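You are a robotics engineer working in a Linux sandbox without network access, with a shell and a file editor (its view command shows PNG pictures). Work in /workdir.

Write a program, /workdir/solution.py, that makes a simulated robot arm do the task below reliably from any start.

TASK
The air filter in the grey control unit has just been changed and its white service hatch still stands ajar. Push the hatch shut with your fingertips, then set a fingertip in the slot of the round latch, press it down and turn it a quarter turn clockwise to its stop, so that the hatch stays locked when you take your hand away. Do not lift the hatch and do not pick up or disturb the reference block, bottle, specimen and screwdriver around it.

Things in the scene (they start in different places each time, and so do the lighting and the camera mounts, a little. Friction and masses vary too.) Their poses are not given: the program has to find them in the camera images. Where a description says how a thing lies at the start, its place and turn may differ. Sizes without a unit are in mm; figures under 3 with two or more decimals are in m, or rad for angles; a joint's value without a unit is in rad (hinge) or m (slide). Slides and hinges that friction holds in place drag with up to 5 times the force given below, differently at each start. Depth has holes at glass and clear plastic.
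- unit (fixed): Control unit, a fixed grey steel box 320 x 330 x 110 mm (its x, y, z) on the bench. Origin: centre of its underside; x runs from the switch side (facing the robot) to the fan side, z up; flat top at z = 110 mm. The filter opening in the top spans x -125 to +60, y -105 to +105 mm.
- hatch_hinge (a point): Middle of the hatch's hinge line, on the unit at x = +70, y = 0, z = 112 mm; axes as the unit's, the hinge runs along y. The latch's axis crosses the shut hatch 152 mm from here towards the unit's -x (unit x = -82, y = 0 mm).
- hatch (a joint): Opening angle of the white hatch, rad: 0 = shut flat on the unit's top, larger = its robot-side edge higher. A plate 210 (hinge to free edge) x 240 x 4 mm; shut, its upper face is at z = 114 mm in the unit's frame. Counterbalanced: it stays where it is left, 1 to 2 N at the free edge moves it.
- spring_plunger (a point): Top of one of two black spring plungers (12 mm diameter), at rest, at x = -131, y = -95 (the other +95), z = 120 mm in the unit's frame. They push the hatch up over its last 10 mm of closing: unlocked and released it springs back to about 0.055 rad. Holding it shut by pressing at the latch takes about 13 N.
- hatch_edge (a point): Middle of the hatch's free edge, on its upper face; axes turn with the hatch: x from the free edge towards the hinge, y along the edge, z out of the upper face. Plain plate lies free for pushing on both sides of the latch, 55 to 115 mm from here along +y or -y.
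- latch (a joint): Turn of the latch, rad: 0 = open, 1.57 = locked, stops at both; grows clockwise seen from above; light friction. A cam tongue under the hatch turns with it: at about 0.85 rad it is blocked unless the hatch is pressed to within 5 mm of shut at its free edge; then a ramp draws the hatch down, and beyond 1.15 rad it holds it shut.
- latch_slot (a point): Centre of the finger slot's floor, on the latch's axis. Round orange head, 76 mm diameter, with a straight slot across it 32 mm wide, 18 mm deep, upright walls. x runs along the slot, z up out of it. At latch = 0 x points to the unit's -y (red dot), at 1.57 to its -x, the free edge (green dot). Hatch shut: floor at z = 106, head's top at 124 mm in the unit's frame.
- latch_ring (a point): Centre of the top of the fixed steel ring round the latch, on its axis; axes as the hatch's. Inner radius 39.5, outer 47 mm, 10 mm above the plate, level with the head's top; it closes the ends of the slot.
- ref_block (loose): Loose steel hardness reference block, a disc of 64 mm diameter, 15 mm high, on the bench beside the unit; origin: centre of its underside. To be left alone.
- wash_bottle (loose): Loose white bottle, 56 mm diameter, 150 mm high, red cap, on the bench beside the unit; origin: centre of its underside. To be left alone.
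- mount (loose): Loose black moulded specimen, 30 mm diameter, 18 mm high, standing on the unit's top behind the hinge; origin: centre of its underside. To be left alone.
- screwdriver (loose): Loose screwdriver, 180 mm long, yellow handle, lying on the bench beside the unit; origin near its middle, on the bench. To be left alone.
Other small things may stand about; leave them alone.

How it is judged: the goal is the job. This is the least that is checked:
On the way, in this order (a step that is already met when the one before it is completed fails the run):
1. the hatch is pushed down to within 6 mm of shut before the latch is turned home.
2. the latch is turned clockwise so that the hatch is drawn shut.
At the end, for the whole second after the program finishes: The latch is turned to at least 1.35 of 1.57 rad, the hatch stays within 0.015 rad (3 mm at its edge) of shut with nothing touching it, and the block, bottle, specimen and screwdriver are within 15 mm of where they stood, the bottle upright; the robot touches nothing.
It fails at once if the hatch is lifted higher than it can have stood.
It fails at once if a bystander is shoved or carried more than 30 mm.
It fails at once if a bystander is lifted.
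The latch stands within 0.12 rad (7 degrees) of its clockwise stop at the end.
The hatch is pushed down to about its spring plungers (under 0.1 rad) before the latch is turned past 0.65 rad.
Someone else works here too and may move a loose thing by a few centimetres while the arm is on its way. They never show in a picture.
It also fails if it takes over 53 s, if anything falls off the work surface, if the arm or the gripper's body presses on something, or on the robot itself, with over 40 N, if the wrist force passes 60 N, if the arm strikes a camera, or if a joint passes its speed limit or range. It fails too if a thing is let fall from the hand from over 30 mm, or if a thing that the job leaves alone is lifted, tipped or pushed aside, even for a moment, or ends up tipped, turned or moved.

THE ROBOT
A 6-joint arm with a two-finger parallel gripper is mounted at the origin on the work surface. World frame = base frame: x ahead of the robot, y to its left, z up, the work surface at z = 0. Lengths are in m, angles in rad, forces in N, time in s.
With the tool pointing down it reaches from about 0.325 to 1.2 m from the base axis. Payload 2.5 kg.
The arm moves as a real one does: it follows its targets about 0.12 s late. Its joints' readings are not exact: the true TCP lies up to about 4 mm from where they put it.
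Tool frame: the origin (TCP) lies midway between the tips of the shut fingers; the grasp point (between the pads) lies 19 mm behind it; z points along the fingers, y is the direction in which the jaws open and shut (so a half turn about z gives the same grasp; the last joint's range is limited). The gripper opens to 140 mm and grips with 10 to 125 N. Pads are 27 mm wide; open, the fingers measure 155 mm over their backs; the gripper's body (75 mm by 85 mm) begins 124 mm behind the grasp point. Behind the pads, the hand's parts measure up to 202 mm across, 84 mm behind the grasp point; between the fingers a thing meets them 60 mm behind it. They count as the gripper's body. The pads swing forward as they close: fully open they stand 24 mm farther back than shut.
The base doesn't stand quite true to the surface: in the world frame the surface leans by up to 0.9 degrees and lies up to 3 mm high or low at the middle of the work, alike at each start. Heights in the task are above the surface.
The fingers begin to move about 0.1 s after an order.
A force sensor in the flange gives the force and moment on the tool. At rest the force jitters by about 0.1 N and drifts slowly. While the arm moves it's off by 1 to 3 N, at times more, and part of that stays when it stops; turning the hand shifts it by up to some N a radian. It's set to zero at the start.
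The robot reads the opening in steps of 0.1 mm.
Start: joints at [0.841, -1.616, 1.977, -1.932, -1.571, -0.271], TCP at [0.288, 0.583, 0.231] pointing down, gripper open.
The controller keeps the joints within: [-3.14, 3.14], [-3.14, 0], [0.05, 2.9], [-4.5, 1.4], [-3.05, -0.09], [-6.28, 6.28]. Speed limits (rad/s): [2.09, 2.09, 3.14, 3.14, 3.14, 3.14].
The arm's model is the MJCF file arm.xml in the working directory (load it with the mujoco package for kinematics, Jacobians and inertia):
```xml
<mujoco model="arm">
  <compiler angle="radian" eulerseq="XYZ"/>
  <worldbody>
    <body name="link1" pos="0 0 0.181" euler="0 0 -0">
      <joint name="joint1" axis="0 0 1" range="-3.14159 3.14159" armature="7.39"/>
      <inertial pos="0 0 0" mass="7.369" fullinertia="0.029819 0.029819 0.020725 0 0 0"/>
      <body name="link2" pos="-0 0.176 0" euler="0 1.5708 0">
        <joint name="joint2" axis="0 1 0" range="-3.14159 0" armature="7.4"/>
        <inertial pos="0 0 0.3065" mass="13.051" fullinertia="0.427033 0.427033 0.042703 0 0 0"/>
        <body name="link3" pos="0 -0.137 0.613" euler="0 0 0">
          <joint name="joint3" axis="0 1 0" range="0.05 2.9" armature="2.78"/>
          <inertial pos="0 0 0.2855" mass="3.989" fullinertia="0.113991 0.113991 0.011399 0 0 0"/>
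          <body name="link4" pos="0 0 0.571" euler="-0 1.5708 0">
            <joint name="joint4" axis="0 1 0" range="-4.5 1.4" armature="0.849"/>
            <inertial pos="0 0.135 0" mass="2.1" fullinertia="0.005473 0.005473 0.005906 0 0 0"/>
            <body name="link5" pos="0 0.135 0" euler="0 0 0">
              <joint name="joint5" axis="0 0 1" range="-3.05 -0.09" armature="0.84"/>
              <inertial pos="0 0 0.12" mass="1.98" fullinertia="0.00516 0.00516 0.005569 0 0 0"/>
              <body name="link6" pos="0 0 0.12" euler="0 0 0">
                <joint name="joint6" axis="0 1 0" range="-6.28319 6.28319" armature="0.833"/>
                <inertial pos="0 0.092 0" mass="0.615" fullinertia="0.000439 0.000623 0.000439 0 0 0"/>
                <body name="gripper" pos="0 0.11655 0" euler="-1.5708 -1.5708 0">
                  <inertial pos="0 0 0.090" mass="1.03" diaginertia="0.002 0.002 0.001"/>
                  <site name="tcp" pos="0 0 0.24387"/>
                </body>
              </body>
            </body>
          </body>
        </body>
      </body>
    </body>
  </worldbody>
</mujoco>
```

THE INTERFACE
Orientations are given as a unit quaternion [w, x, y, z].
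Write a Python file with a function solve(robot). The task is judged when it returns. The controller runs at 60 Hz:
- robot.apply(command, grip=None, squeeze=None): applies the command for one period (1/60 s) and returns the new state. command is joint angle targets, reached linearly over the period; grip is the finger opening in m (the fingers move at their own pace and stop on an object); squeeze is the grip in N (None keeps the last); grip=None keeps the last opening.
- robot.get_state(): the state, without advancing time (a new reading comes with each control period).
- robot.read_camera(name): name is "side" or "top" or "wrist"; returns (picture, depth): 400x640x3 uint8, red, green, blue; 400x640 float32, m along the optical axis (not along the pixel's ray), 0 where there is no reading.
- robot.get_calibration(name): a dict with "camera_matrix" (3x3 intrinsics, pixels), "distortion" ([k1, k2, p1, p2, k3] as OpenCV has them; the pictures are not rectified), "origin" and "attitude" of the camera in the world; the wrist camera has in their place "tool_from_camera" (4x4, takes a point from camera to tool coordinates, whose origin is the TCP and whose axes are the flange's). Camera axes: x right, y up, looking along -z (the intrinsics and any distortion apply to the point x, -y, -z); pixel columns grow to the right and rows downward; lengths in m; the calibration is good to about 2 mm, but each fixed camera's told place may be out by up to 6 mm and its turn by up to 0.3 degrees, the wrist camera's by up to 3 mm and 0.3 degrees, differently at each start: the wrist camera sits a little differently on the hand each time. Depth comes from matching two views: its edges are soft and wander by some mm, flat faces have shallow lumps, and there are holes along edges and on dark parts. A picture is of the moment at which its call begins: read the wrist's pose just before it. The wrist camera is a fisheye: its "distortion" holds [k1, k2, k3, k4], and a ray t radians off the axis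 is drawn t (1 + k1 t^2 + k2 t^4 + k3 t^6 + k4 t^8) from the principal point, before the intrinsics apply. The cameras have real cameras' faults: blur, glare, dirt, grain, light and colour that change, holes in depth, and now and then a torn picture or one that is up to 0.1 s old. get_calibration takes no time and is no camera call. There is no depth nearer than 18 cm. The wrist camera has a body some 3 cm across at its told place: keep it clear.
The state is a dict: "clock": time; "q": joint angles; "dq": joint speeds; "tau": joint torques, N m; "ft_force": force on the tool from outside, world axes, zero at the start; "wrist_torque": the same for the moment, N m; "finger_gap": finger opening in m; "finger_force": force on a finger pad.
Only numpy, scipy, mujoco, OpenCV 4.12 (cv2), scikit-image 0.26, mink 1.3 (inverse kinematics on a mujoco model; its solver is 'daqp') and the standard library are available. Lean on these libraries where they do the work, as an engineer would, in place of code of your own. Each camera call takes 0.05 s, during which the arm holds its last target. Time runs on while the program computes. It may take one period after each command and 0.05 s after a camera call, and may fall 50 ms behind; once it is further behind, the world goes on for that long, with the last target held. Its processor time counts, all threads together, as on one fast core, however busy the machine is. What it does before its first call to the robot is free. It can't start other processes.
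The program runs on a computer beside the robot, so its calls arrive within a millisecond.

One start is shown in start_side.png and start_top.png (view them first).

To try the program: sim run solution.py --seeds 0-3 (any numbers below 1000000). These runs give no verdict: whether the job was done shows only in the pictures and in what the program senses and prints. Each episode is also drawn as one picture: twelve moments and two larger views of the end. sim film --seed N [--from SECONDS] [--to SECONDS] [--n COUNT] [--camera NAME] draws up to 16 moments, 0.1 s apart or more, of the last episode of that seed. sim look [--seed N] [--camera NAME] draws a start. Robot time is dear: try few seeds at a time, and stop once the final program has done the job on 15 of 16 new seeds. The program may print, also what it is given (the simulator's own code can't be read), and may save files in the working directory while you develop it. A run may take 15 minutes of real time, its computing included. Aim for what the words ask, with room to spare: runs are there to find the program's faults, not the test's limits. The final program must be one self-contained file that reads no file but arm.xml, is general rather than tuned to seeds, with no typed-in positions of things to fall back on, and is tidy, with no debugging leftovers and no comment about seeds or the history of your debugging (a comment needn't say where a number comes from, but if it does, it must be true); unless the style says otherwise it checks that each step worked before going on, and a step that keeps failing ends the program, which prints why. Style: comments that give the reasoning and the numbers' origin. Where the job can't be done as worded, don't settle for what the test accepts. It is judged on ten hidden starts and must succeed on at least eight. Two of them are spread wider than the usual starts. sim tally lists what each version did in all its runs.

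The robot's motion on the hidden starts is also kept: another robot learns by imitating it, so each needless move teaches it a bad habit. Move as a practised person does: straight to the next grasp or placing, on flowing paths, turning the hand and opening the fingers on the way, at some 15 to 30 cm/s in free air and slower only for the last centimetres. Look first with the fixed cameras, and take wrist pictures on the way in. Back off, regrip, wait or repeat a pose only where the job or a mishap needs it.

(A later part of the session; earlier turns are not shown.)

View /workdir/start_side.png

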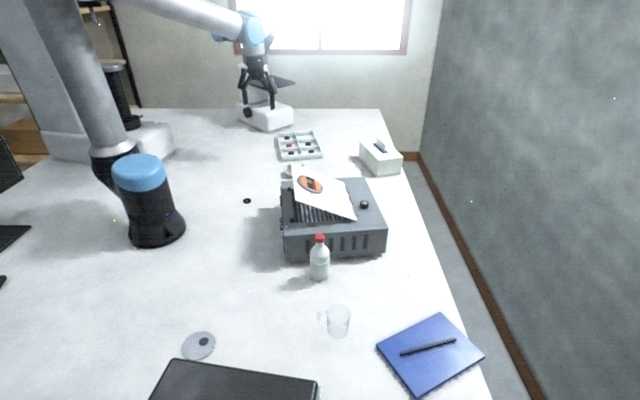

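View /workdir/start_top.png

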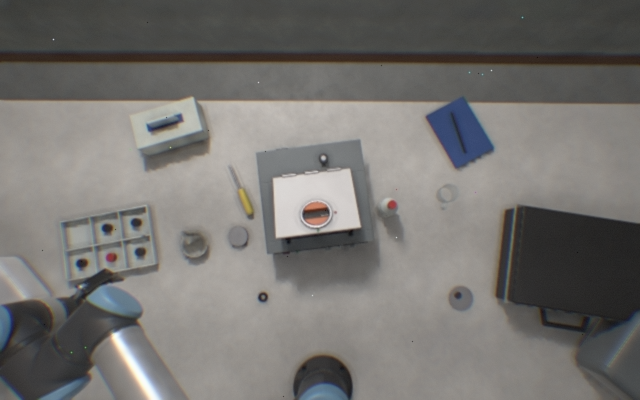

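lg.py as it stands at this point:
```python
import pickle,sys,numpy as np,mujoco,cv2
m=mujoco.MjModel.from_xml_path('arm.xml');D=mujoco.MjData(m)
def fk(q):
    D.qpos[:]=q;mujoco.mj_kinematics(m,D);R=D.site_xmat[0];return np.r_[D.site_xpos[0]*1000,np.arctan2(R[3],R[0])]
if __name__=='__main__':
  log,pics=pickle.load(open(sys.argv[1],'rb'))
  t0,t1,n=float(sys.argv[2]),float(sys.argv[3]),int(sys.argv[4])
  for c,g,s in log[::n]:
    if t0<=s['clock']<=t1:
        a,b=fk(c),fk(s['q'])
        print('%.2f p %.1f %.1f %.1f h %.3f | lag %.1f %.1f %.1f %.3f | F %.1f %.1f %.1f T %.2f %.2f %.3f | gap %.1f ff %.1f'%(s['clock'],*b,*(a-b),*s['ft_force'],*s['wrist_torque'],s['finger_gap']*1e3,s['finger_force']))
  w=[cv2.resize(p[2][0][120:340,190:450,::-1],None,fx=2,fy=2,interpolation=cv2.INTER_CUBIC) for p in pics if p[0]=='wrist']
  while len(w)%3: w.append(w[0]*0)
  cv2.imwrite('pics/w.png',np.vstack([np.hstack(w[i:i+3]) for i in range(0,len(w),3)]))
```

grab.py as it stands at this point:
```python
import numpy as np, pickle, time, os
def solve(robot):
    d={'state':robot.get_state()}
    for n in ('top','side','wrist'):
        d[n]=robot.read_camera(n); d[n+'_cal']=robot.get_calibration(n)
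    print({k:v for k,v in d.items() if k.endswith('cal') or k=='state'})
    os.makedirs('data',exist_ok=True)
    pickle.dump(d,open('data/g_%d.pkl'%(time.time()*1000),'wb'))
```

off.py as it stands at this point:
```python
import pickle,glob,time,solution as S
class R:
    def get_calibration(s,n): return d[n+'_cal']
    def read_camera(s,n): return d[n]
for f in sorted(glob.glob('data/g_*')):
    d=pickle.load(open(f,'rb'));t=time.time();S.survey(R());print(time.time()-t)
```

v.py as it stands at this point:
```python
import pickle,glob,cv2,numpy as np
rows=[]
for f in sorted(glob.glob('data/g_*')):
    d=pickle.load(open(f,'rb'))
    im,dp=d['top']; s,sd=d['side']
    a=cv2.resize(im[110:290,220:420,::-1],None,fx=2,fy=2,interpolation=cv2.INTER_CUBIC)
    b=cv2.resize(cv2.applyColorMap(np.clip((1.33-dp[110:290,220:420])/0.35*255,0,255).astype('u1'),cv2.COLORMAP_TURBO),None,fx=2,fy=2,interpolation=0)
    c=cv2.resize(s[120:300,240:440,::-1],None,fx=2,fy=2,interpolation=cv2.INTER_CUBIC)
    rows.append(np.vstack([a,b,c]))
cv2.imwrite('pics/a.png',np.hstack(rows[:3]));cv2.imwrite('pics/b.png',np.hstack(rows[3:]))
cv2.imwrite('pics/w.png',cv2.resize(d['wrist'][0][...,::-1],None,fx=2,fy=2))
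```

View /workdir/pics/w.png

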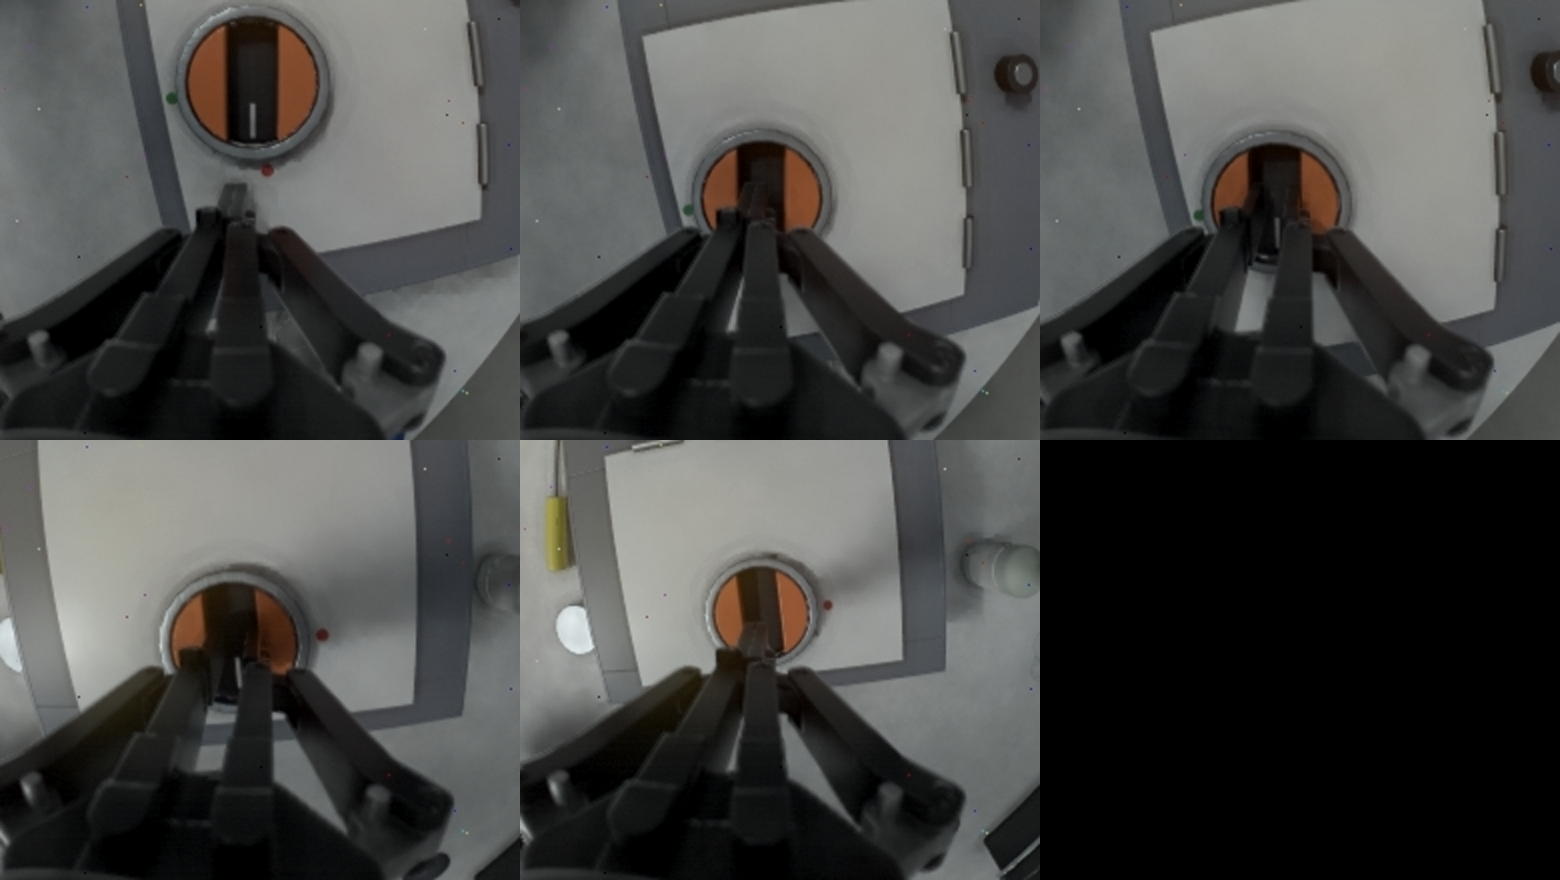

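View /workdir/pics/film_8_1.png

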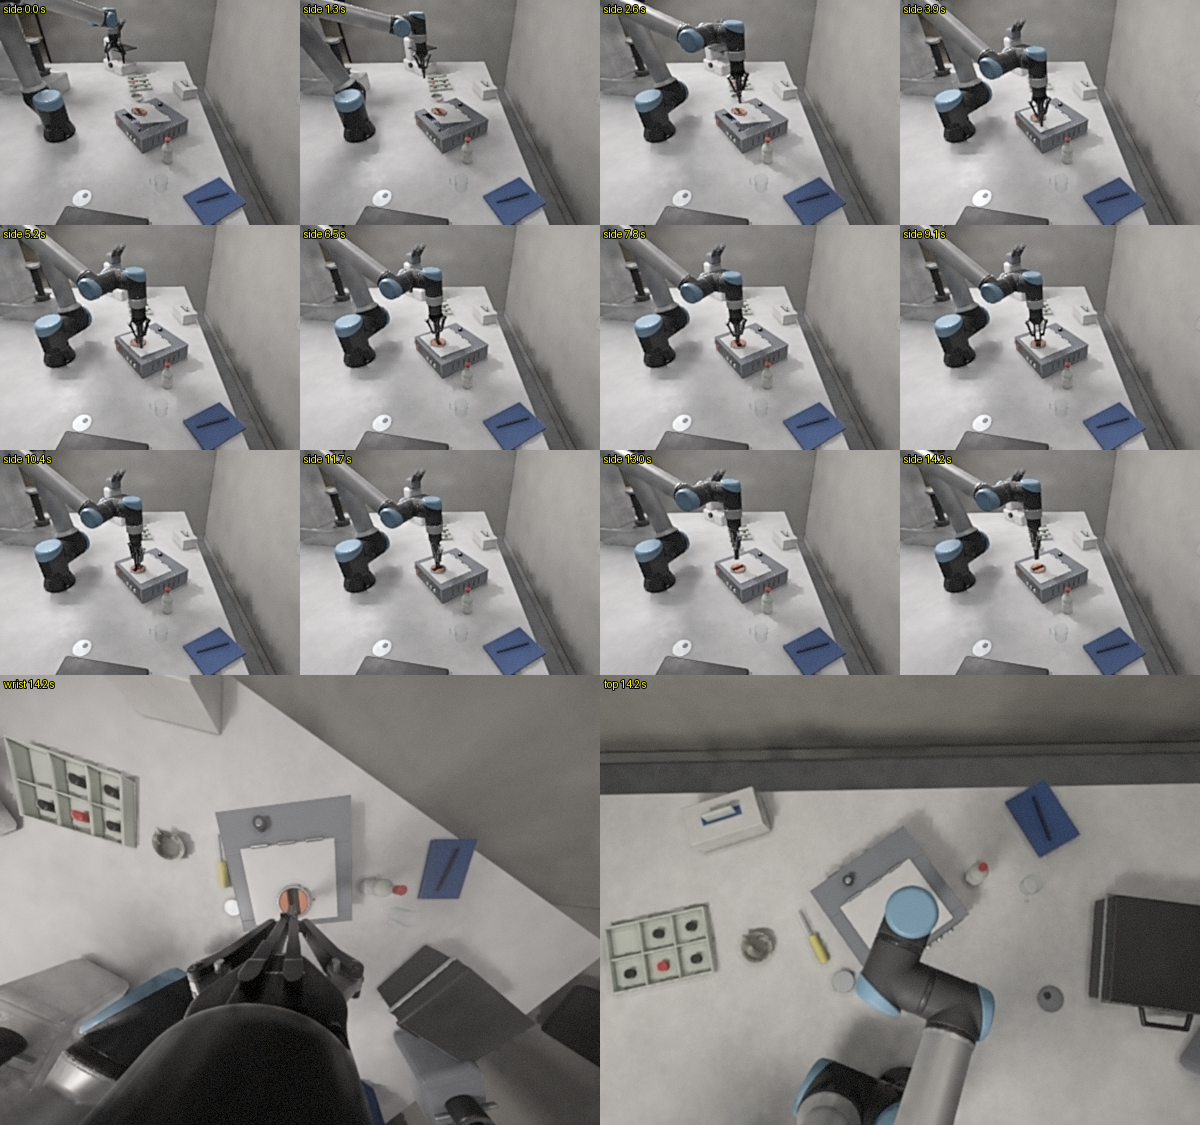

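```bash
cd /workdir; python3 lg.py data/r_48448.pkl 2.7 12.2 8; cat > grab.py <<'E'
import numpy as np, pickle, time, os
def solve(robot):
    d={'tops':[robot.read_camera('top') for _ in range(3)],'top_cal':robot.get_calibration('top')}
    pickle.dump(d,open('data/h_%d.pkl'%(abs(d['top_cal']['origin'][0])*1e7),'wb'))
E
sim run grab.py --seeds 6-21 | tail -1
cat > off.py <<'E'
import pickle,glob,time,solution as S,numpy as np,cv2
np.set_printoptions(precision=4,suppress=True)
class R:
    def get_calibration(s,n): return d[n+'_cal']
    def read_camera(s,n): return p
ims=[]
for f in sorted(glob.glob('data/h_*')):
    d=pickle.load(open(f,'rb'));print(f)
    ims.append(d['tops'][0][0][80:320,170:470,::-1])
    for p in d['tops']:
        try: S.survey(R())
        except Exception as e: print('FAIL',repr(e))
cv2.imwrite('pics/a.png',np.vstack([np.hstack(ims[i:i+4]) for i in range(0,16,4)]))
E
python3 off.py | sed 's/np.float64//g; s/\(\.[0-9]\{4\}\)[0-9]*/\1/g' | paste -s -d' ' | sed 's/latch /\n/g'
```

View /workdir/pics/a.png

View /workdir/pics/w.png

```text
2.73 p 479.2 -46.6 194.7 h 0.885 | lag 1.1 -11.8 -15.9 0.000 | F 2.8 -1.5 -1.0 T -0.33 -0.16 -0.025 | gap 0.0 ff 0.0
2.87 p 479.5 -57.1 176.2 h 0.885 | lag -1.7 -0.6 -10.8 0.001 | F 1.2 -2.0 -0.5 T -0.15 -0.06 0.000 | gap 0.0 ff 0.0
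3.00 p 477.1 -57.2 162.9 h 0.885 | lag -2.4 1.2 -10.3 0.000 | F 1.0 -1.8 0.1 T -0.00 -0.05 -0.006 | gap 0.0 ff 0.0
3.13 p 474.4 -55.8 150.1 h 0.885 | lag -1.9 1.1 -10.6 0.000 | F 1.1 -1.0 0.3 T -0.05 -0.07 -0.005 | gap -0.0 ff 0.0
3.27 p 472.3 -54.6 137.2 h 0.885 | lag -1.0 0.6 -8.2 -0.000 | F 2.0 -0.6 1.2 T -0.14 -0.17 0.008 | gap -0.0 ff 0.2
3.40 p 471.2 -54.0 129.2 h 0.885 | lag -0.0 0.0 -2.5 -0.000 | F 0.7 -0.8 0.6 T -0.09 -0.12 -0.007 | gap -0.0 ff 0.3
3.53 p 471.2 -54.0 126.3 h 0.885 | lag 0.0 -0.0 -1.7 -0.000 | F 0.3 0.8 0.4 T 0.06 0.21 -0.018 | gap 0.0 ff 0.3
3.67 p 471.2 -54.0 124.3 h 0.885 | lag 0.0 0.0 -1.7 -0.000 | F -2.1 0.7 4.0 T 0.33 1.10 -0.043 | gap 0.0 ff 2.1
3.80 p 471.1 -54.0 122.3 h 0.885 | lag 0.1 0.0 -1.7 -0.000 | F -3.5 1.0 6.3 T 0.52 1.70 -0.060 | gap 0.0 ff 3.1
3.93 p 471.1 -54.0 120.4 h 0.885 | lag 0.1 -0.0 -1.7 -0.000 | F -5.7 2.1 7.6 T 0.70 2.29 -0.037 | gap 0.0 ff 4.1
4.07 p 471.1 -54.0 118.5 h 0.885 | lag 0.1 -0.0 -1.5 -0.000 | F -6.7 3.0 11.0 T 0.90 2.76 -0.057 | gap 0.0 ff 5.0
4.20 p 471.1 -54.0 116.8 h 0.885 | lag 0.1 -0.0 -1.4 -0.000 | F -7.4 3.2 12.3 T 1.02 3.22 -0.063 | gap 0.0 ff 5.9
4.33 p 471.1 -54.1 115.6 h 0.885 | lag 0.1 0.1 -1.1 -0.000 | F -14.8 6.1 25.3 T 2.09 5.89 -0.066 | gap 0.0 ff 12.9
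4.47 p 471.2 -54.1 115.2 h 0.885 | lag 0.1 0.1 -0.7 -0.000 | F -18.1 7.3 29.5 T 2.52 7.00 -0.065 | gap 0.1 ff 15.2
4.65 p 471.1 -54.0 115.8 h 0.885 | lag 0.2 0.1 3.5 -0.002 | F -12.1 4.7 18.6 T 1.63 4.89 -0.084 | gap 0.0 ff 10.0
4.78 p 471.4 -53.6 122.9 h 0.881 | lag 2.3 2.3 12.5 -0.006 | F -1.7 -3.4 0.5 T -0.82 0.69 0.015 | gap 0.0 ff 1.4
4.92 p 476.0 -49.0 138.3 h 0.872 | lag 7.7 8.4 9.8 -0.008 | F 1.4 -1.0 0.3 T -0.11 0.04 -0.011 | gap 0.0 ff 0.0
5.05 p 486.9 -37.7 148.1 h 0.861 | lag 10.3 11.6 2.1 -0.009 | F 1.0 -1.4 0.1 T -0.06 -0.01 -0.003 | gap 0.0 ff 0.0
5.18 p 500.1 -23.5 150.1 h 0.850 | lag 10.8 11.9 -0.3 -0.008 | F 0.4 -2.7 -0.6 T -0.02 0.00 0.000 | gap 0.0 ff 0.0
5.32 p 513.6 -9.0 149.1 h 0.841 | lag 10.1 11.2 -4.6 -0.005 | F 1.8 -0.7 -1.7 T -0.00 -0.07 -0.009 | gap 0.0 ff 0.0
5.45 p 524.3 2.4 141.9 h 0.837 | lag 2.9 3.6 -7.5 -0.001 | F 1.8 -0.0 0.5 T 0.12 -0.19 -0.002 | gap 0.0 ff 0.0
5.58 p 526.7 5.6 134.6 h 0.837 | lag 0.5 0.3 -1.4 -0.000 | F 1.2 -0.4 -0.5 T 0.04 -0.08 -0.025 | gap 0.0 ff 0.0
5.72 p 527.2 6.0 133.3 h 0.837 | lag 0.1 -0.0 -0.1 -0.000 | F 1.5 -0.6 -0.5 T -0.01 -0.06 -0.006 | gap 0.0 ff 0.0
5.90 p 527.3 5.9 133.0 h 0.836 | lag -0.0 0.0 -1.3 -0.000 | F 1.4 -1.1 0.4 T -0.01 -0.04 0.000 | gap 0.0 ff 0.0
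6.03 p 527.3 5.9 131.2 h 0.836 | lag -0.0 0.0 -1.9 0.000 | F 1.6 -0.1 -0.1 T 0.01 -0.06 -0.012 | gap 0.0 ff 0.0
6.17 p 527.3 5.9 128.9 h 0.836 | lag -0.0 0.0 -2.0 -0.000 | F 1.3 -0.1 0.1 T 0.00 -0.06 -0.004 | gap 0.0 ff 0.0
6.30 p 527.3 6.0 126.5 h 0.836 | lag -0.0 -0.0 -1.9 -0.000 | F 1.3 -0.5 -0.2 T 0.01 -0.06 -0.015 | gap 0.0 ff 0.0
6.43 p 527.3 5.9 124.1 h 0.836 | lag -0.0 0.0 -1.9 0.000 | F 1.4 -0.5 0.1 T -0.01 -0.06 -0.020 | gap 0.0 ff 0.0
6.57 p 527.3 5.9 121.7 h 0.836 | lag -0.0 0.0 -1.9 0.000 | F 0.9 -1.0 -0.3 T -0.01 -0.05 -0.015 | gap 0.0 ff 0.0
6.70 p 527.3 5.9 119.3 h 0.836 | lag -0.0 0.0 -1.9 0.000 | F 2.2 0.3 0.3 T 0.02 -0.06 -0.001 | gap 0.0 ff 0.0
6.83 p 527.3 5.9 117.0 h 0.836 | lag -0.0 0.0 -1.9 0.000 | F 0.8 -0.1 0.2 T 0.01 -0.02 -0.011 | gap 0.0 ff 0.2
6.97 p 527.4 5.9 114.7 h 0.836 | lag -0.1 0.0 -1.8 -0.000 | F -1.4 0.1 4.9 T 0.18 0.77 -0.013 | gap 0.0 ff 2.3
7.10 p 527.4 5.9 112.8 h 0.836 | lag -0.1 0.1 -1.7 -0.000 | F -2.4 1.0 7.3 T 0.24 1.26 -0.029 | gap 0.0 ff 3.4
7.23 p 527.4 5.9 111.0 h 0.836 | lag -0.1 0.1 -1.6 -0.000 | F -2.7 1.4 9.0 T 0.27 1.63 -0.034 | gap 0.0 ff 4.5
7.37 p 527.5 5.8 109.5 h 0.836 | lag -0.2 0.1 -1.6 -0.000 | F -3.8 0.6 10.7 T 0.25 1.98 -0.022 | gap 0.0 ff 5.4
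7.50 p 527.5 5.8 108.1 h 0.836 | lag -0.2 0.1 -1.5 -0.000 | F -4.1 0.2 12.8 T 0.26 2.25 -0.039 | gap 0.0 ff 6.3
7.63 p 527.6 5.8 107.1 h 0.837 | lag -0.3 0.2 -1.4 -0.000 | F -9.0 2.1 22.4 T 0.69 4.10 -0.028 | gap 0.0 ff 11.3
7.77 p 528.0 5.5 106.9 h 0.837 | lag -0.8 0.4 -1.2 -0.000 | F 3.9 -3.4 20.7 T -1.48 -0.49 -0.028 | gap 5.6 ff 10.4
7.90 p 528.3 5.6 107.0 h 0.837 | lag -1.0 0.3 -1.3 -0.000 | F -5.8 2.8 24.1 T 0.85 2.65 0.080 | gap 15.3 ff 21.4
8.03 p 528.3 5.6 107.0 h 0.837 | lag -1.0 0.3 -1.3 -0.000 | F -5.7 2.2 23.9 T 0.80 2.60 0.090 | gap 15.3 ff 21.2
8.17 p 528.3 5.6 107.0 h 0.837 | lag -1.0 0.3 -1.3 -0.000 | F -5.6 2.5 24.0 T 0.78 2.57 0.060 | gap 15.3 ff 21.2
8.30 p 528.3 5.6 107.0 h 0.837 | lag -1.0 0.3 -1.3 -0.000 | F -5.2 2.5 23.7 T 0.78 2.60 0.082 | gap 15.3 ff 21.2
8.48 p 528.2 5.7 107.0 h 0.807 | lag -1.1 0.4 -1.2 -0.064 | F -5.0 1.4 23.6 T 0.60 2.45 0.262 | gap 15.3 ff 21.1
8.62 p 528.1 5.7 107.0 h 0.724 | lag -1.1 0.4 -1.2 -0.074 | F -5.5 -0.0 22.7 T 0.67 2.62 0.241 | gap 15.3 ff 20.3
8.75 p 527.9 5.8 107.0 h 0.632 | lag -1.1 0.3 -1.2 -0.075 | F -3.9 2.1 23.0 T 0.74 2.60 0.239 | gap 15.4 ff 19.4
8.88 p 527.7 5.9 107.0 h 0.539 | lag -1.1 0.3 -1.2 -0.076 | F -4.6 1.8 22.3 T 0.86 2.60 0.234 | gap 15.4 ff 18.6
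9.02 p 527.5 6.0 107.0 h 0.445 | lag -1.1 0.2 -1.2 -0.076 | F -4.4 1.1 22.9 T 1.02 2.50 0.230 | gap 15.4 ff 17.9
9.15 p 527.3 6.1 107.1 h 0.352 | lag -1.0 0.2 -1.2 -0.076 | F -2.0 2.2 22.5 T 1.29 2.27 0.217 | gap 15.5 ff 17.1
9.28 p 527.2 6.2 107.1 h 0.259 | lag -1.0 0.1 -1.1 -0.076 | F -1.8 1.8 22.8 T 1.49 2.22 0.233 | gap 15.5 ff 16.6
9.42 p 527.1 6.3 107.1 h 0.165 | lag -1.0 0.1 -1.1 -0.076 | F -2.1 1.6 22.3 T 1.75 2.23 0.223 | gap 15.5 ff 16.2
9.55 p 527.0 6.5 107.1 h 0.072 | lag -1.0 0.0 -1.1 -0.076 | F -1.3 2.4 21.9 T 2.04 2.15 0.219 | gap 15.6 ff 15.7
9.68 p 526.9 6.6 107.1 h -0.021 | lag -1.0 -0.0 -1.1 -0.076 | F 0.1 2.0 22.1 T 2.34 1.88 0.207 | gap 15.6 ff 15.1
9.82 p 526.9 6.8 107.1 h -0.114 | lag -1.0 -0.1 -1.1 -0.076 | F 1.0 3.2 21.7 T 2.67 1.69 0.196 | gap 15.6 ff 14.9
9.95 p 526.9 6.9 107.1 h -0.208 | lag -1.0 -0.1 -1.2 -0.076 | F 1.1 3.2 21.2 T 2.88 1.37 0.181 | gap 15.8 ff 14.6
10.08 p 527.0 7.1 107.2 h -0.287 | lag -1.1 -0.2 -1.2 -0.037 | F 3.2 4.4 20.5 T 3.06 0.85 0.187 | gap 15.8 ff 14.2
10.22 p 527.1 7.2 107.2 h -0.329 | lag -1.1 -0.2 -1.3 -0.029 | F 2.9 2.3 20.0 T 2.92 0.69 0.189 | gap 15.8 ff 14.1
10.35 p 527.2 7.2 107.2 h -0.363 | lag -1.2 -0.2 -1.3 -0.028 | F 3.4 1.2 20.5 T 2.84 0.69 0.164 | gap 15.8 ff 14.1
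10.48 p 527.3 7.3 107.2 h -0.397 | lag -1.2 -0.1 -1.3 -0.027 | F 4.3 2.5 20.4 T 2.88 0.51 0.180 | gap 15.8 ff 14.1
10.62 p 527.4 7.4 107.2 h -0.430 | lag -1.2 -0.1 -1.3 -0.027 | F 4.5 1.2 20.7 T 2.79 0.36 0.179 | gap 15.8 ff 14.0
10.75 p 527.5 7.4 107.2 h -0.464 | lag -1.3 -0.1 -1.4 -0.027 | F 4.1 1.0 20.8 T 2.76 0.21 0.180 | gap 15.8 ff 13.9
10.88 p 527.6 7.5 107.2 h -0.497 | lag -1.3 -0.1 -1.4 -0.027 | F 4.2 1.2 21.3 T 2.75 0.26 0.179 | gap 15.8 ff 14.1
11.02 p 527.7 7.5 107.1 h -0.530 | lag -1.3 -0.1 -1.4 -0.027 | F 3.7 0.4 21.3 T 2.69 0.69 0.167 | gap 15.8 ff 14.6
11.15 p 527.7 7.5 107.1 h -0.564 | lag -1.3 -0.1 -1.4 -0.027 | F 1.7 0.0 21.4 T 2.57 1.00 0.168 | gap 15.8 ff 14.7
11.28 p 527.8 7.5 107.2 h -0.597 | lag -1.4 -0.1 -1.4 -0.027 | F 4.5 -1.7 19.0 T 2.12 -0.11 0.511 | gap 15.8 ff 19.3
11.42 p 528.1 7.4 107.2 h -0.630 | lag -1.5 -0.0 -1.6 -0.028 | F 6.9 -3.5 17.5 T 1.72 -0.78 0.905 | gap 15.8 ff 26.2
11.60 p 528.3 6.9 107.3 h -0.655 | lag -1.7 0.4 -1.7 -0.003 | F -8.4 -26.4 21.1 T -5.68 4.29 -0.104 | gap 10.2 ff 10.1
11.73 p 527.7 6.2 107.0 h -0.658 | lag -1.1 1.2 -1.4 0.000 | F -1.4 -18.8 20.7 T -3.73 2.35 -0.124 | gap 0.3 ff 10.4
11.87 p 527.6 6.2 107.1 h -0.658 | lag -1.1 1.2 0.1 0.000 | F -1.1 -19.2 19.2 T -3.74 1.98 -0.104 | gap 0.3 ff 9.6
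12.00 p 526.8 7.1 110.2 h -0.658 | lag -0.2 0.3 9.4 0.000 | F 5.1 -10.0 -2.7 T -0.30 -0.12 -0.112 | gap 0.0 ff 0.0
12.13 p 526.4 7.4 124.0 h -0.658 | lag 0.2 -0.0 15.6 0.000 | F 5.0 -9.7 -2.0 T -0.32 -0.16 -0.113 | gap 0.0 ff 0.0
16 run
data/h_4165751.pkl 
0.9095 [-0.0012  0.0003] 0.2345 Hatch(hinge=array([0.6802, 0.0075, 0.1123]), yaw=(-0.6731), angle=(0.2592)) -0.0003 0.2345 
0.9053 [ 0.0023 -0.0027] 0.1939 Hatch(hinge=array([0.6762, 0.003 , 0.1114]), yaw=(-0.7142), angle=(0.2638)) -0.0001 0.1939 
0.9105 [-0.0002 -0.0002] 0.2238 Hatch(hinge=array([0.6794, 0.0063, 0.112 ]), yaw=(-0.6830), angle=(0.2580)) -6.8595e-05 0.2238 data/h_4269367.pkl 
0.9014 [-0.0002 -0.0027] 0.2006 Hatch(hinge=array([0.7087, 0.0561, 0.112 ]), yaw=(-0.5609), angle=(0.2758)) 0.0014 0.2006 
0.9116 [-0.0012 -0.0023] 0.1771 Hatch(hinge=array([0.7079, 0.0541, 0.1123]), yaw=(-0.5766), angle=(0.2719)) 0.0015 0.1771 
0.8947 [-0.0024 -0.0029] 0.2139 Hatch(hinge=array([0.7098, 0.0576, 0.1127]), yaw=(-0.5478), angle=(0.2727)) 0.0014 0.2139 data/h_4273546.pkl 
0.8838 [-0.001  -0.0021] 0.1641 Hatch(hinge=array([0.632 , 0.0856, 0.1124]), yaw=(-0.6257), angle=(0.4732)) 0.0040 0.1641 
0.8847 [-0.0001 -0.0018] 0.1826 Hatch(hinge=array([0.6334, 0.0872, 0.1121]), yaw=(-0.6103), angle=(0.4703)) 0.0040 0.1826 
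0.8848 [-0.001  -0.0004] 0.1757 Hatch(hinge=array([0.6328, 0.0867, 0.1124]), yaw=(-0.6149), angle=(0.4725)) 0.0039 0.1757 data/h_4302974.pkl 
0.8150 [-0.0015  0.0013] 0.3490 Hatch(hinge=array([ 0.7017, -0.0069,  0.1127]), yaw=(0.2299), angle=(0.4382)) 0.0014 0.3490 
0.8174 [-0.001   0.0029] 0.3664 Hatch(hinge=array([ 0.7015, -0.0049,  0.1124]), yaw=(0.2429), angle=(0.4384)) 0.0013 0.3664 
0.8135 [-0.0014  0.0022] 0.3685 Hatch(hinge=array([ 0.7024, -0.006 ,  0.1126]), yaw=(0.2337), angle=(0.4294)) 0.0015 0.3685 data/h_4308229.pkl 
0.8931 [-0.     -0.0003] 0.2200 Hatch(hinge=array([0.6782, 0.0223, 0.112 ]), yaw=(0.0112), angle=(0.3005)) 0.0009 0.2200 FAIL StepFailed('the 
is not to be made out in the picture') FAIL StepFailed('the 
is not to be made out in the picture') data/h_4394338.pkl 
0.8779 [-0.0022 -0.0051] 0.3240 Hatch(hinge=array([0.6878, 0.0632, 0.113 ]), yaw=(-0.4496), angle=(0.4775)) 0.0014 0.3240 
0.8776 [-0.0009 -0.004 ] 0.3343 Hatch(hinge=array([0.6877, 0.0649, 0.1124]), yaw=(-0.4372), angle=(0.4877)) 0.0013 0.3343 
0.8745 [ 0.0004 -0.0018] 0.3368 Hatch(hinge=array([0.6883, 0.065 , 0.1118]), yaw=(-0.4360), angle=(0.4819)) 0.0015 0.3368 data/h_4405747.pkl 
0.8833 [-0.0021 -0.0028] 0.2715 Hatch(hinge=array([0.6985, 0.0617, 0.1128]), yaw=(-0.2620), angle=(0.3957)) -0.0083 0.2715 
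0.8821 [-0.0006 -0.0017] 0.2716 Hatch(hinge=array([0.6978, 0.0616, 0.1122]), yaw=(-0.2640), angle=(0.4032)) -0.0082 0.2716 
0.8821 [-0.0031 -0.0015] 0.2808 Hatch(hinge=array([0.6987, 0.0627, 0.1132]), yaw=(-0.2549), angle=(0.3959)) -0.0083 0.2808 data/h_4510323.pkl 
0.9004 [0.001  0.0009] 0.1845 Hatch(hinge=array([0.6316, 0.084 , 0.1116]), yaw=(0.5381), angle=(0.4680)) 0.0098 0.1845 
0.9047 [-0.0005 -0.0005] 0.1799 Hatch(hinge=array([0.6324, 0.0833, 0.1122]), yaw=(0.5305), angle=(0.4636)) 0.0096 0.1799 
0.9084 [-0.0003  0.0023] 0.1813 Hatch(hinge=array([0.6318, 0.0839, 0.1121]), yaw=(0.5362), angle=(0.4662)) 0.0098 0.1813 data/h_4516604.pkl 
0.8848 [-0.0018 -0.0017] 0.1505 Hatch(hinge=array([0.6744, 0.0144, 0.1127]), yaw=(-0.1319), angle=(0.4048)) 0.0002 0.1505 
0.8823 [ 0.0015 -0.0016] 0.1637 Hatch(hinge=array([0.6741, 0.0161, 0.1114]), yaw=(-0.1197), angle=(0.4121)) 0.0003 0.1637 
0.8835 [0.0007 0.0003] 0.1516 Hatch(hinge=array([0.6744, 0.0146, 0.1117]), yaw=(-0.1303), angle=(0.4056)) 0.0002 0.1516 data/h_4518183.pkl 
0.8646 [-0.0015 -0.001 ] 0.1339 Hatch(hinge=array([0.6523, 0.1591, 0.1124]), yaw=(0.2447), angle=(0.2652)) 4.0358e-05 0.1339 
0.8599 [-0.0021 -0.0011] 0.1424 Hatch(hinge=array([0.6523, 0.1602, 0.1125]), yaw=(0.2521), angle=(0.2601)) -4.3158e-06 0.1424 
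0.8620 [-0.0014 -0.003 ] 0.1256 Hatch(hinge=array([0.6529, 0.1573, 0.1124]), yaw=(0.2314), angle=(0.2629)) 0.0001 0.1256 data/h_4523158.pkl 
0.8008 [-0.0015  0.0023] 0.2045 Hatch(hinge=array([0.6969, 0.0487, 0.1126]), yaw=(0.2499), angle=(0.3917)) 0.0041 0.2045 
0.8291 [-0.0006  0.0028] 0.2018 Hatch(hinge=array([0.6975, 0.0485, 0.1122]), yaw=(0.2473), angle=(0.3864)) 0.0042 0.2018 
0.8136 [-0.0009  0.0029] 0.2136 Hatch(hinge=array([0.6967, 0.0498, 0.1124]), yaw=(0.2579), angle=(0.3915)) 0.0040 0.2136 data/h_4534618.pkl 
0.9106 [-0.0008  0.0014] 0.2580 Hatch(hinge=array([ 0.6665, -0.0223,  0.1122]), yaw=(-0.7702), angle=(0.2322)) 0.0014 0.2580 
0.9075 [ 0.0014 -0.0018] 0.2548 Hatch(hinge=array([ 0.6659, -0.0225,  0.1117]), yaw=(-0.7733), angle=(0.2376)) 0.0014 0.2548 
0.9101 [ 0.0002 -0.0002] 0.2764 Hatch(hinge=array([ 0.6685, -0.0203,  0.112 ]), yaw=(-0.7509), angle=(0.2307)) 0.0016 0.2764 data/h_4542326.pkl 
0.8883 [-0.0023 -0.0056] 0.3186 Hatch(hinge=array([0.6732, 0.0973, 0.113 ]), yaw=(-0.0092), angle=(0.4341)) 0.0017 0.3186 
0.8968 [-0.0034  0.0009] 0.3646 Hatch(hinge=array([0.6732, 0.1042, 0.1134]), yaw=(0.0437), angle=(0.4336)) 0.0012 0.3646 
0.8952 [-0.0041 -0.0013] 0.3663 Hatch(hinge=array([0.6736, 0.1035, 0.1137]), yaw=(0.0383), angle=(0.4283)) 0.0017 0.3663 data/h_4567790.pkl 
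0.8104 [-0.0026  0.0024] 0.1248 Hatch(hinge=array([ 0.6589, -0.1378,  0.1131]), yaw=(-0.0968), angle=(0.4404)) 0.0055 0.1248 
0.8071 [ 0.0006 -0.0015] 0.0902 Hatch(hinge=array([ 0.6585, -0.1422,  0.1117]), yaw=(-0.1286), angle=(0.4411)) 0.0054 0.0902 
0.8110 [-0.0002  0.0032] 0.1257 Hatch(hinge=array([ 0.6583, -0.1376,  0.1121]), yaw=(-0.0952), angle=(0.4488)) 0.0053 0.1257 data/h_4569677.pkl 
0.8723 [0.     0.0033] 0.1005 Hatch(hinge=array([ 0.6618, -0.0722,  0.112 ]), yaw=(0.1449), angle=(0.2607)) 0.0042 0.1005 
0.8745 [-0.0027  0.0029] 0.0836 Hatch(hinge=array([ 0.6628, -0.075 ,  0.1127]), yaw=(0.1256), angle=(0.2510)) 0.0040 0.0836 
0.8777 [-0.0045  0.0012] 0.0640 Hatch(hinge=array([ 0.6628, -0.0757,  0.1131]), yaw=(0.1202), angle=(0.2519)) 0.0042 0.0640 data/h_4578349.pkl 
0.8623 [-0.0016  0.0025] 0.2020 Hatch(hinge=array([ 0.6476, -0.1008,  0.1125]), yaw=(0.1159), angle=(0.3484)) 0.0047 0.2020 
0.8529 [-0.0004  0.0038] 0.1963 Hatch(hinge=array([ 0.6478, -0.1016,  0.1121]), yaw=(0.1096), angle=(0.3475)) 0.0047 0.1963 
0.8577 [-0.0002  0.0036] 0.1988 Hatch(hinge=array([ 0.6479, -0.1011,  0.1121]), yaw=(0.1143), angle=(0.3456)) 0.0047 0.1988
```

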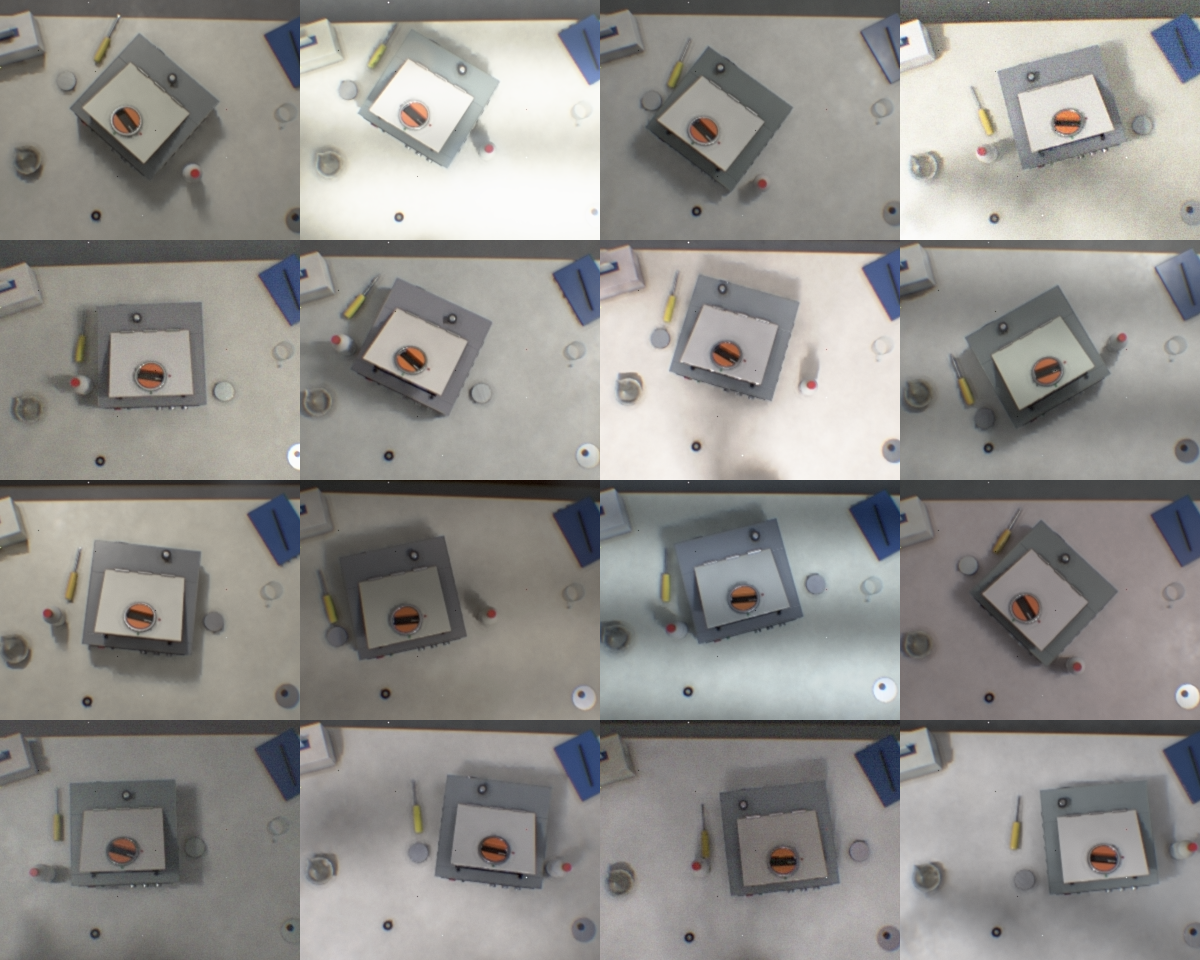

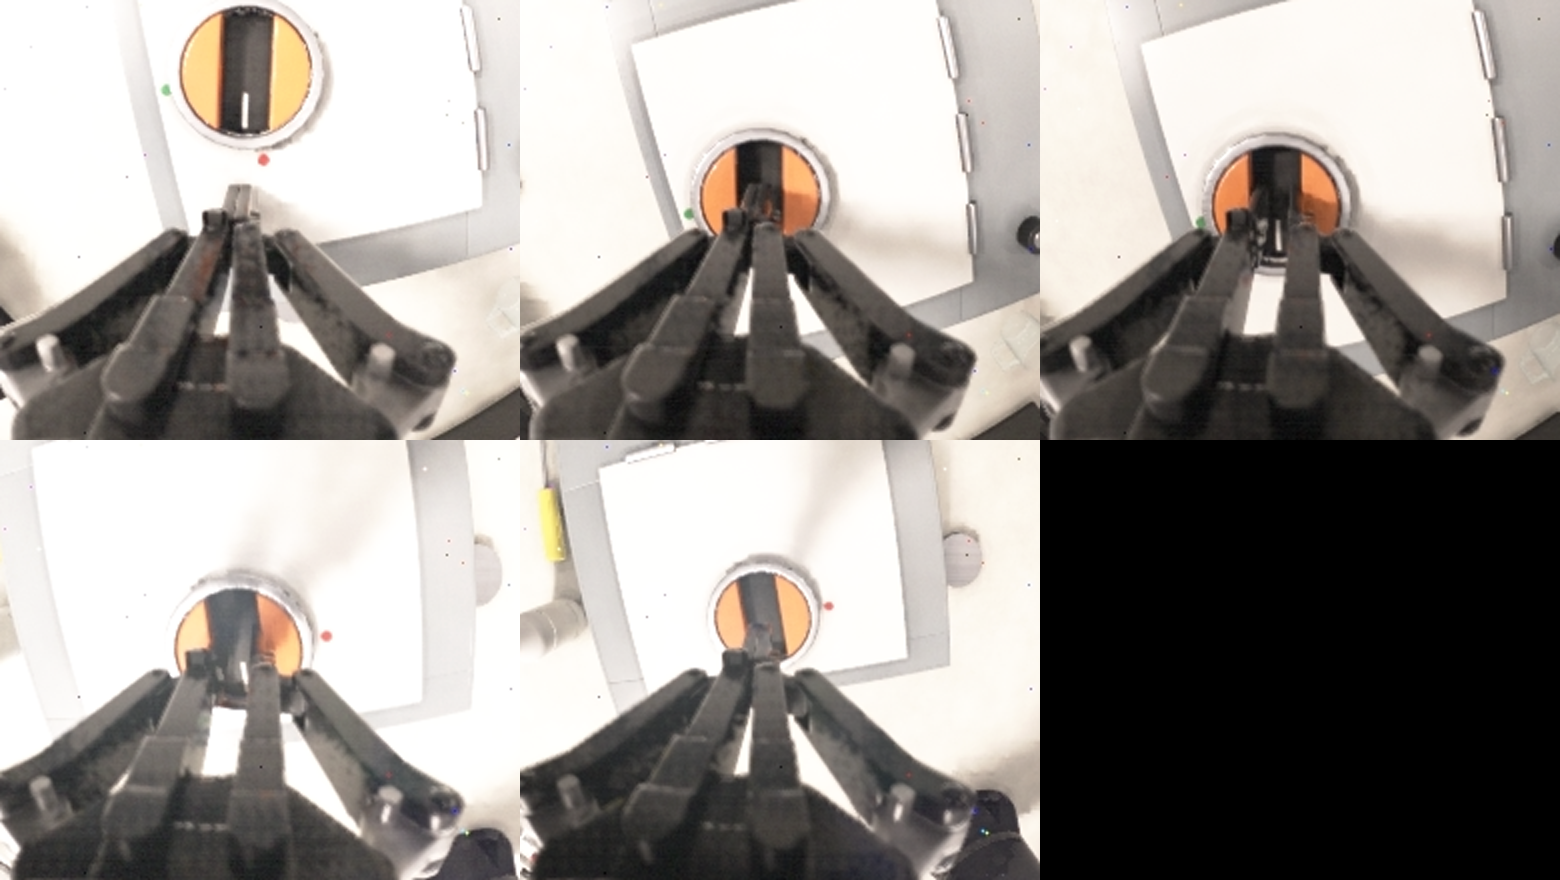

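```bash
cd /workdir; cat > v.py <<'E'
import pickle,cv2,numpy as np,solution as S
d=pickle.load(open('data/h_4308229.pkl','rb'));c=d['top_cal']
cam=S.Camera(c,S.Rotation.from_quat(c['attitude'],scalar_first=True).as_matrix(),c['origin'])
for p in d['tops']: print(S.find_hatch(cam.cloud(p[1])))
cv2.imwrite('pics/a.png',cv2.resize(np.vstack([np.hstack([p[0][100:300,200:440,::-1] for p in d['tops']]),np.hstack([cv2.applyColorMap(np.clip((1.33-p[1][100:300,200:440])/0.35*255,0,255).astype('u1'),cv2.COLORMAP_TURBO) for p in d['tops']])]),None,fx=2,fy=2))
E
python3 v.py
```

View /workdir/pics/a.png

```text
(Hatch(hinge=array([0.67823667, 0.02258532, 0.11297444]), yaw=np.float64(0.011230470213972055), angle=np.float64(0.3005358307687661)), np.float64(0.0009744356225181994))
(Hatch(hinge=array([ 0.41098839, -0.67810698,  0.11882637]), yaw=np.float64(1.42157861196943), angle=np.float64(0.13312784490667723)), np.float64(0.006826369656668829))
(Hatch(hinge=array([ 0.46653973, -0.75599098,  0.11901385]), yaw=np.float64(-0.15147967069732537), angle=np.float64(0.126017309262946)), np.float64(0.0070138520030657014))
```

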